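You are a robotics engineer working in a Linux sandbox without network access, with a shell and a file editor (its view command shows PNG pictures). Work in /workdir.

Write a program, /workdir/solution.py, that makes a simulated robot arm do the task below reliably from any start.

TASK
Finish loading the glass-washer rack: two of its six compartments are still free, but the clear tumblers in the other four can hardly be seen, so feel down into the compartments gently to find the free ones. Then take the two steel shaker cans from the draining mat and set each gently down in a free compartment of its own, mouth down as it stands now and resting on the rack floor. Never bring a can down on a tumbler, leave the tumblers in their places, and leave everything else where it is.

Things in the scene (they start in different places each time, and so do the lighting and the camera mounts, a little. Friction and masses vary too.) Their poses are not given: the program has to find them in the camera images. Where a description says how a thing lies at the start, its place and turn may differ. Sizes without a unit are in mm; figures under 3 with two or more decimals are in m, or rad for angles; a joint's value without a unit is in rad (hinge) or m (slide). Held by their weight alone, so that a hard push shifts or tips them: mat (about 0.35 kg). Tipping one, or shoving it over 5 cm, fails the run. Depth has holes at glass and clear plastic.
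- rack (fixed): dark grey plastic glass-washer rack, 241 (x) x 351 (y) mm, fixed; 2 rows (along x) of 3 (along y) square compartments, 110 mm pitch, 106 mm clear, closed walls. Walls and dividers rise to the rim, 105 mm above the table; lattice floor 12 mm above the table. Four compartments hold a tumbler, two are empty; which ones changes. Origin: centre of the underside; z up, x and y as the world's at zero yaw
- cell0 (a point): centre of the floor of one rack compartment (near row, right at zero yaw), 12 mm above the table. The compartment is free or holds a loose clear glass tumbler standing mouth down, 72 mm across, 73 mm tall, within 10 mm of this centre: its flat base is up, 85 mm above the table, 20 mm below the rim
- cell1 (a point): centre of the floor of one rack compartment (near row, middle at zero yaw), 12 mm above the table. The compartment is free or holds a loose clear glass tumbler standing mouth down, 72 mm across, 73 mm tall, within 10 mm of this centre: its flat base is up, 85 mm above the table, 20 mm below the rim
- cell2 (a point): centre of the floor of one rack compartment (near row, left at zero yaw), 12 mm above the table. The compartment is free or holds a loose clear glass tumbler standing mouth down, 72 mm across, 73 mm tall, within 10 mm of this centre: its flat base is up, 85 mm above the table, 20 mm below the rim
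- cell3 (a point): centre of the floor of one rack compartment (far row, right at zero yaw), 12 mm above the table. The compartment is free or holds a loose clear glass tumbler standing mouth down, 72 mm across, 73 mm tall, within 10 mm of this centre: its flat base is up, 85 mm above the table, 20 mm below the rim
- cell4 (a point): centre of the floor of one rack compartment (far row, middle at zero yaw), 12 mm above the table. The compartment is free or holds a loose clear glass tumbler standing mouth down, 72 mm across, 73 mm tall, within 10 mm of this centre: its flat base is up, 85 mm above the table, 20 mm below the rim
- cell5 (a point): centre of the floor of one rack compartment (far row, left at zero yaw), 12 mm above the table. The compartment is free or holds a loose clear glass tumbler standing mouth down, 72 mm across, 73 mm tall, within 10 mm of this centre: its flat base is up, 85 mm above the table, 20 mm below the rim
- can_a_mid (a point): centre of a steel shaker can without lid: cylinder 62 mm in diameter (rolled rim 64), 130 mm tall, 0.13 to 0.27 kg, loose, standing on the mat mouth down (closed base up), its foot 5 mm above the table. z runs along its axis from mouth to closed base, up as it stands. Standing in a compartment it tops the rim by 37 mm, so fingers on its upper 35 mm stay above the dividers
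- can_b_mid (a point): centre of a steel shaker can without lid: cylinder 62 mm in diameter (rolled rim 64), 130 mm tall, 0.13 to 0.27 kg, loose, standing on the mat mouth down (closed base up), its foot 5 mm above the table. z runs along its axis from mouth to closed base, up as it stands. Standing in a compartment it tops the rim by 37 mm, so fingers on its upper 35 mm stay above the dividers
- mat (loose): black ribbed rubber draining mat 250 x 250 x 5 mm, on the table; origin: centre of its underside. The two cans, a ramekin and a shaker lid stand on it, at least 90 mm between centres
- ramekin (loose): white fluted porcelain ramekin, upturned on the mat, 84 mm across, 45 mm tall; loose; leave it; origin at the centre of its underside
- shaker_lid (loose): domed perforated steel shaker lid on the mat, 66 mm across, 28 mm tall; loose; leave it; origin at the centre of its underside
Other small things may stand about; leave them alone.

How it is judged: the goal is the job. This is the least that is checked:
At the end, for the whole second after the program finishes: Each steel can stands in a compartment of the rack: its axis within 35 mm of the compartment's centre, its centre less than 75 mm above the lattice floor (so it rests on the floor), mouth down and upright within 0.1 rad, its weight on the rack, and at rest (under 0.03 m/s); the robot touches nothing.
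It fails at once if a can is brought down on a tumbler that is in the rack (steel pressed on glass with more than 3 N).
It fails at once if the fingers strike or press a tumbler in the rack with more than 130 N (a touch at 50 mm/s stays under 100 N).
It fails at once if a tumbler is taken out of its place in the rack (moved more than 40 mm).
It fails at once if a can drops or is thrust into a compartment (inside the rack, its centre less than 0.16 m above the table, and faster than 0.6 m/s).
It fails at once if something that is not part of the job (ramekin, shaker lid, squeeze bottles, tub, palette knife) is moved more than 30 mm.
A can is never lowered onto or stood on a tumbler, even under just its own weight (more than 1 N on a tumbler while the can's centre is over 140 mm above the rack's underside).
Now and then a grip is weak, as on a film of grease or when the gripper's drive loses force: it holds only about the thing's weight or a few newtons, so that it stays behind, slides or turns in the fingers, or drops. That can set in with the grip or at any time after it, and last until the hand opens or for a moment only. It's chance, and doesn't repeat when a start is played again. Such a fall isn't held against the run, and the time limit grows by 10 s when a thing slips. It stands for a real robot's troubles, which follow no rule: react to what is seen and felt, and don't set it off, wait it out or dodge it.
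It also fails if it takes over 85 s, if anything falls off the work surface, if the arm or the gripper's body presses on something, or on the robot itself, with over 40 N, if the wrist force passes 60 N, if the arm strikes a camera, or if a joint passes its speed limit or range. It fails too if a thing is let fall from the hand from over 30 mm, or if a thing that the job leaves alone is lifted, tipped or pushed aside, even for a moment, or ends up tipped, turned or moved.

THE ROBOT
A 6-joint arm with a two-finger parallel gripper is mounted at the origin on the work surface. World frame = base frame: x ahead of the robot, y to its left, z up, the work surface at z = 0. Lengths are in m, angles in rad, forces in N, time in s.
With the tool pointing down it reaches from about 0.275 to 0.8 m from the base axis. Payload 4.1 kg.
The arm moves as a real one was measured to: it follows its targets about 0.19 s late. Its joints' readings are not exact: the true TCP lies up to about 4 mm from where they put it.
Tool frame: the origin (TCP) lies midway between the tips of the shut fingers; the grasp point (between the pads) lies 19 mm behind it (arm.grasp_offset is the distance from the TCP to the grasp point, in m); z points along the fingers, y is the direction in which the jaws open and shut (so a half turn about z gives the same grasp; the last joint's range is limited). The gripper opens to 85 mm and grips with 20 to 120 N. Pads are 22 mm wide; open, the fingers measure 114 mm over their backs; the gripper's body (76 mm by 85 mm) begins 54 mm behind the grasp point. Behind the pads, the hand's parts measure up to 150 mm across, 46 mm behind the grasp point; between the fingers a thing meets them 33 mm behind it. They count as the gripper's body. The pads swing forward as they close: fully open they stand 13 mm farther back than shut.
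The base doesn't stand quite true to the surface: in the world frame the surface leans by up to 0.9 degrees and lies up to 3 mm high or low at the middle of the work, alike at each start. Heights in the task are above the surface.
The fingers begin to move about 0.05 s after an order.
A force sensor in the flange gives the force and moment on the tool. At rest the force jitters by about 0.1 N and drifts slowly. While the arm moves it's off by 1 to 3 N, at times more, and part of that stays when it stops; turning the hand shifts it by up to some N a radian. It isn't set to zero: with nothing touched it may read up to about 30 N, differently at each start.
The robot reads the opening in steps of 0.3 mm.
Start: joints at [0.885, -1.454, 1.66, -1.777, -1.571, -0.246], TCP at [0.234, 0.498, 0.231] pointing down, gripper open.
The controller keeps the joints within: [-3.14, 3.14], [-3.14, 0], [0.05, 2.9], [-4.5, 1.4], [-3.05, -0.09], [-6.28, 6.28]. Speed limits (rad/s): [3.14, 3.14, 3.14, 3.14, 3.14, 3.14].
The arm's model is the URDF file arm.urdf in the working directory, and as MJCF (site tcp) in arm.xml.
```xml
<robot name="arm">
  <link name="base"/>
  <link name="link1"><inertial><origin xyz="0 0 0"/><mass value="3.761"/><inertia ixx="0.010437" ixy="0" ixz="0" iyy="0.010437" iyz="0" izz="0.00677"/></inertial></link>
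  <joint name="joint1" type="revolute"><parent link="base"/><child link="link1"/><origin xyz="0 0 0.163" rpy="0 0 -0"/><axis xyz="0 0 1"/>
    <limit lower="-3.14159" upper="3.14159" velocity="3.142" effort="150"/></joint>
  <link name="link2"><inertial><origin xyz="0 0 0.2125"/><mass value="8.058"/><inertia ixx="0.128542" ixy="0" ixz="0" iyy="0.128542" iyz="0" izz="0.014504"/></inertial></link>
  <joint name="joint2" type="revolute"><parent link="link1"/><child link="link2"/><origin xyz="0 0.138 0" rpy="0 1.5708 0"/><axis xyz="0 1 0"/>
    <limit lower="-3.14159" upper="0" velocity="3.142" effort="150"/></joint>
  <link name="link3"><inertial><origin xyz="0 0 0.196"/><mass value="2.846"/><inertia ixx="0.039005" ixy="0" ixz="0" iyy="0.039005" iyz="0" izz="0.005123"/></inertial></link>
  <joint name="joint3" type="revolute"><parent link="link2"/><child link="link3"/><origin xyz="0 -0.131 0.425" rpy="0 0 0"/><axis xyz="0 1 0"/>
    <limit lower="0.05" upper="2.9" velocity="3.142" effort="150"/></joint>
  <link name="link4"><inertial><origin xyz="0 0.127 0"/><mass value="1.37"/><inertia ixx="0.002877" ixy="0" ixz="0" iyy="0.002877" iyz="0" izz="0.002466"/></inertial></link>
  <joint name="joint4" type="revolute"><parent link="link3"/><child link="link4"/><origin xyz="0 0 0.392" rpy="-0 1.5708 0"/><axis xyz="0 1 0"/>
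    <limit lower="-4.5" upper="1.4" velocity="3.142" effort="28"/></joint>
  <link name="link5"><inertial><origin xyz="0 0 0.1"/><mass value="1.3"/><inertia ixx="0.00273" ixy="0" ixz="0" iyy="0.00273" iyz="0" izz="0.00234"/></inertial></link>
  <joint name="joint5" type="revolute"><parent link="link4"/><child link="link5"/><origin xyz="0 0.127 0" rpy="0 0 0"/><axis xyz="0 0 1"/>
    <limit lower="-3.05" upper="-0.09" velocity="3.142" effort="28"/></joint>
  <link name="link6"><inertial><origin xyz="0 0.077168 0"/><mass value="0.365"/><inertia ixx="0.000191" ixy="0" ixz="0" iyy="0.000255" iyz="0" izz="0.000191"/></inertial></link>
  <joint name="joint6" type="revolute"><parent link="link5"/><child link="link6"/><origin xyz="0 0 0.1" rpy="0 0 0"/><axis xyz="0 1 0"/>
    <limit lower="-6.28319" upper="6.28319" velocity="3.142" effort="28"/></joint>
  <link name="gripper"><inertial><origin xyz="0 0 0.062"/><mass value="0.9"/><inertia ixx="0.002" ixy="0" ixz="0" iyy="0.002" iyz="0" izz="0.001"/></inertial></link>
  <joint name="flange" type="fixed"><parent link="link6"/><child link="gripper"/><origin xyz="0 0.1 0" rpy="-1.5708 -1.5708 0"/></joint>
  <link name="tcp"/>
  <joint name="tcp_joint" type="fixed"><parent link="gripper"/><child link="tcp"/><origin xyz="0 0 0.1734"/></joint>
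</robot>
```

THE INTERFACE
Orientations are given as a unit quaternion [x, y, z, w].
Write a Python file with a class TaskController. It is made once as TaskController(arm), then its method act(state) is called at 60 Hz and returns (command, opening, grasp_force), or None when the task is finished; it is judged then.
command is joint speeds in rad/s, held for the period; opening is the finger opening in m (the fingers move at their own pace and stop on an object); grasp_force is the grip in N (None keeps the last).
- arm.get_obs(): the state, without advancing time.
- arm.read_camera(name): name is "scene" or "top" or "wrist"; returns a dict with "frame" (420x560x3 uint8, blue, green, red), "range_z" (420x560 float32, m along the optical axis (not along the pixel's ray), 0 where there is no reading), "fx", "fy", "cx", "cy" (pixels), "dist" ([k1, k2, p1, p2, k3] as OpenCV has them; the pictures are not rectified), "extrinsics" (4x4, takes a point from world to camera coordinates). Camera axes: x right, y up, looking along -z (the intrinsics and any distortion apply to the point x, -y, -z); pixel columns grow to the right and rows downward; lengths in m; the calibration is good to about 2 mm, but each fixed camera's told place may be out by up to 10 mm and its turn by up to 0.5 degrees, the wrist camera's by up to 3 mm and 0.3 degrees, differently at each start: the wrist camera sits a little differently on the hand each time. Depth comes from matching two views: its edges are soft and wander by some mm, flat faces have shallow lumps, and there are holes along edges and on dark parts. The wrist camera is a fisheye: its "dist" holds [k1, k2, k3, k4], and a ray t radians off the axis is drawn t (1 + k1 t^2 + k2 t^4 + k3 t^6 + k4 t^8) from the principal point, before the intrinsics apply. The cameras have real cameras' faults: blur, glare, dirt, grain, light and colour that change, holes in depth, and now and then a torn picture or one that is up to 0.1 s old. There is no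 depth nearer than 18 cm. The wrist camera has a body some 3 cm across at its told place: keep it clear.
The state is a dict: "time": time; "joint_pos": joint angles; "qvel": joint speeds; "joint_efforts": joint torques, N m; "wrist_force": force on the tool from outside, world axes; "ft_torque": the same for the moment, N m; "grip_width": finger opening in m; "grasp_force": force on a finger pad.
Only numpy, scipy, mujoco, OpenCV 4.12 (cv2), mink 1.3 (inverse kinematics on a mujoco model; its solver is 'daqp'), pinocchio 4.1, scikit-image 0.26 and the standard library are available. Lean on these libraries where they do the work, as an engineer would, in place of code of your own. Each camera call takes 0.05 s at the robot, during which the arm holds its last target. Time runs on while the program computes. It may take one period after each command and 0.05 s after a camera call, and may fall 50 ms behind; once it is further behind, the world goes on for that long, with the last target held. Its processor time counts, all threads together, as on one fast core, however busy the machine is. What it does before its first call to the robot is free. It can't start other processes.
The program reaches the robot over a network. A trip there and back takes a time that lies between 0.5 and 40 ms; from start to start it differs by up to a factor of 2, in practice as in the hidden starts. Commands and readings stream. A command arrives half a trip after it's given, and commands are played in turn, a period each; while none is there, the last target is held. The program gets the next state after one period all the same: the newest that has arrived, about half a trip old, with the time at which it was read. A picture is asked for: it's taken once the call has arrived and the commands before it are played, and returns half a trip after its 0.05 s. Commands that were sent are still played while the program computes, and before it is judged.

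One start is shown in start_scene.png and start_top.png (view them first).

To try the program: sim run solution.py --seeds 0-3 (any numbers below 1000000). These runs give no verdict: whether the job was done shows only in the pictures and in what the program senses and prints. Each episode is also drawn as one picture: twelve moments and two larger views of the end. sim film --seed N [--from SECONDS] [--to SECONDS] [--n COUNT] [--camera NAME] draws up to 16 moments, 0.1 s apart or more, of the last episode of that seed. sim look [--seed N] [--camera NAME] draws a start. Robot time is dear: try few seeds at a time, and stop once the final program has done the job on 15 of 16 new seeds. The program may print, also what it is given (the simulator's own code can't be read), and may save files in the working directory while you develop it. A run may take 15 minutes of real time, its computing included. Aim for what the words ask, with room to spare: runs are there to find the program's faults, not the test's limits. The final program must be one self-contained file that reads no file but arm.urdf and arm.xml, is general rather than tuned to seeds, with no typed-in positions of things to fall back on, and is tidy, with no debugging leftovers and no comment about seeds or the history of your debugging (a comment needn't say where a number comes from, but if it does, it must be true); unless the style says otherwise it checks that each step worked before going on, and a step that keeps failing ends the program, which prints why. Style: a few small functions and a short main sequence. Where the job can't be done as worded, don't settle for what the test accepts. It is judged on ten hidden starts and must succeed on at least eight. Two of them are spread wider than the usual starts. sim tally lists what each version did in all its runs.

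View /workdir/start_scene.png

View /workdir/start_top.png

```bash
cd /workdir; ls -la; cat arm.xml; sim --help; nproc
```

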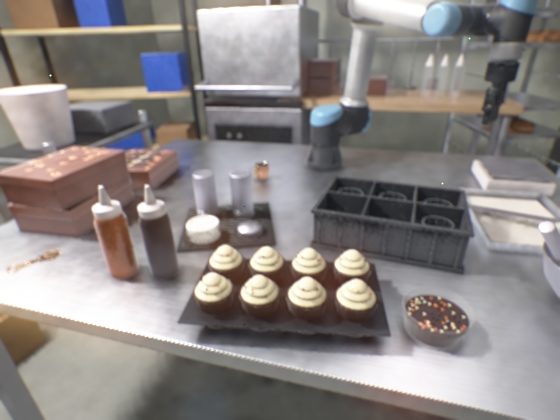

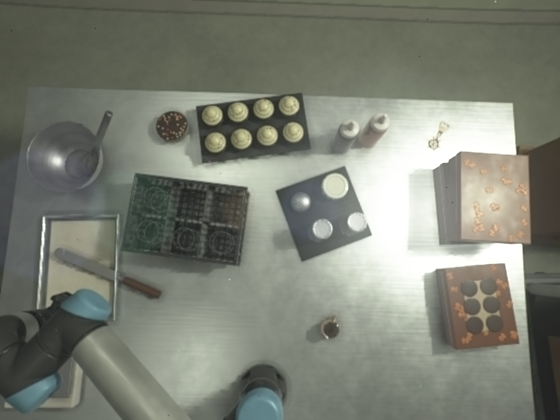

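```text
total 520
drwxr-xr-x  3 agent agent   4096 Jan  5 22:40 .
drwxr-xr-x 23 root  root    4096 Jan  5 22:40 ..
-rw-r--r--  1 agent agent   2853 Jan  1  1970 arm.urdf
-rw-r--r--  1 agent agent   1908 Jan  1  1970 arm.xml
drwxr-xr-x  2 agent agent   4096 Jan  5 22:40 pics
-rw-r--r--  1 agent agent 258096 Jan  1  1970 start_scene.png
-rw-r--r--  1 agent agent 248478 Jan  1  1970 start_top.png
<mujoco model="arm">
  <compiler angle="radian" eulerseq="XYZ"/>
  <worldbody>
    <body name="link1" pos="0 0 0.163" euler="0 0 -0">
      <joint name="joint1" axis="0 0 1" range="-3.14159 3.14159" armature="2.92"/>
      <inertial pos="0 0 0" mass="3.761" fullinertia="0.010437 0.010437 0.00677 0 0 0"/>
      <body name="link2" pos="0 0.138 0" euler="0 1.5708 0">
        <joint name="joint2" axis="0 1 0" range="-3.14159 0" armature="2.92"/>
        <inertial pos="0 0 0.2125" mass="8.058" fullinertia="0.128542 0.128542 0.014504 0 0 0"/>
        <body name="link3" pos="0 -0.131 0.425" euler="0 0 0">
          <joint name="joint3" axis="0 1 0" range="0.05 2.9" armature="2.59"/>
          <inertial pos="0 0 0.196" mass="2.846" fullinertia="0.039005 0.039005 0.005123 0 0 0"/>
          <body name="link4" pos="0 0 0.392" euler="-0 1.5708 0">
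            <joint name="joint4" axis="0 1 0" range="-4.5 1.4" armature="0.302"/>
            <inertial pos="0 0.127 0" mass="1.37" fullinertia="0.002877 0.002877 0.002466 0 0 0"/>
            <body name="link5" pos="0 0.127 0" euler="0 0 0">
              <joint name="joint5" axis="0 0 1" range="-3.05 -0.09" armature="0.297"/>
              <inertial pos="0 0 0.1" mass="1.3" fullinertia="0.00273 0.00273 0.00234 0 0 0"/>
              <body name="link6" pos="0 0 0.1" euler="0 0 0">
                <joint name="joint6" axis="0 1 0" range="-6.28319 6.28319" armature="0.292"/>
                <inertial pos="0 0.077168 0" mass="0.365" fullinertia="0.000191 0.000255 0.000191 0 0 0"/>
                <body name="gripper" pos="0 0.1 0" euler="-1.5708 -1.5708 0">
                  <inertial pos="0 0 0.062" mass="0.9" diaginertia="0.002 0.002 0.001"/>
                  <site name="tcp" pos="0 0 0.1734"/>
                </body>
              </body>
            </body>
          </body>
        </body>
      </body>
    </body>
  </worldbody>
</mujoco>usage: sim [-h] {run,look,film,tally} ...

positional arguments:
  {run,look,film,tally}

options:
  -h, --help            show this help message and exit
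4
```

```bash
cd /workdir; for c in run look film tally; do sim $c --help; done; ls pics; for s in 1 2 3 4 5 6; do sim look --seed $s --camera top; done; sim look --seed 1 --camera wrist; python -c "import matplotlib; print('mpl')"
```

```text
usage: sim run [-h] [--seeds SEEDS] [--film] program

positional arguments:
  program

options:
  -h, --help     show this help message and exit
  --seeds SEEDS
  --film
usage: sim look [-h] [--seed SEED] [--camera CAMERA]

options:
  -h, --help       show this help message and exit
  --seed SEED
  --camera CAMERA
usage: sim film [-h] [--seed SEED] [--from START] [--to STOP] [--n N]
                [--camera CAMERA]

options:
  -h, --help       show this help message and exit
  --seed SEED
  --from START
  --to STOP
  --n N
  --camera CAMERA
usage: sim tally [-h] [program]

positional arguments:
  program

options:
  -h, --help  show this help message and exit
picture: /workdir/pics/look_1.png
picture: /workdir/pics/look_2.png
picture: /workdir/pics/look_3.png
picture: /workdir/pics/look_4.png
picture: /workdir/pics/look_5.png
picture: /workdir/pics/look_6.png
picture: /workdir/pics/look_7.png
Traceback (most recent call last):
  File "<string>", line 1, in <module>
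    import matplotlib; print('mpl')
    ^^^^^^^^^^^^^^^^^
ModuleNotFoundError: No module named 'matplotlib'
```

```bash
cd /workdir; python -c "
import cv2,numpy as np
I=[cv2.imread(f'pics/look_{i}.png') for i in range(1,8)]
print([i.shape for i in I])
cv2.imwrite('m.png',np.vstack([np.hstack(I[:3]),np.hstack(I[3:6])]))"
```

View /workdir/m.png

View /workdir/pics/look_7.png

```text
[(420, 560, 3), (420, 560, 3), (420, 560, 3), (420, 560, 3), (420, 560, 3), (420, 560, 3), (420, 560, 3)]
```

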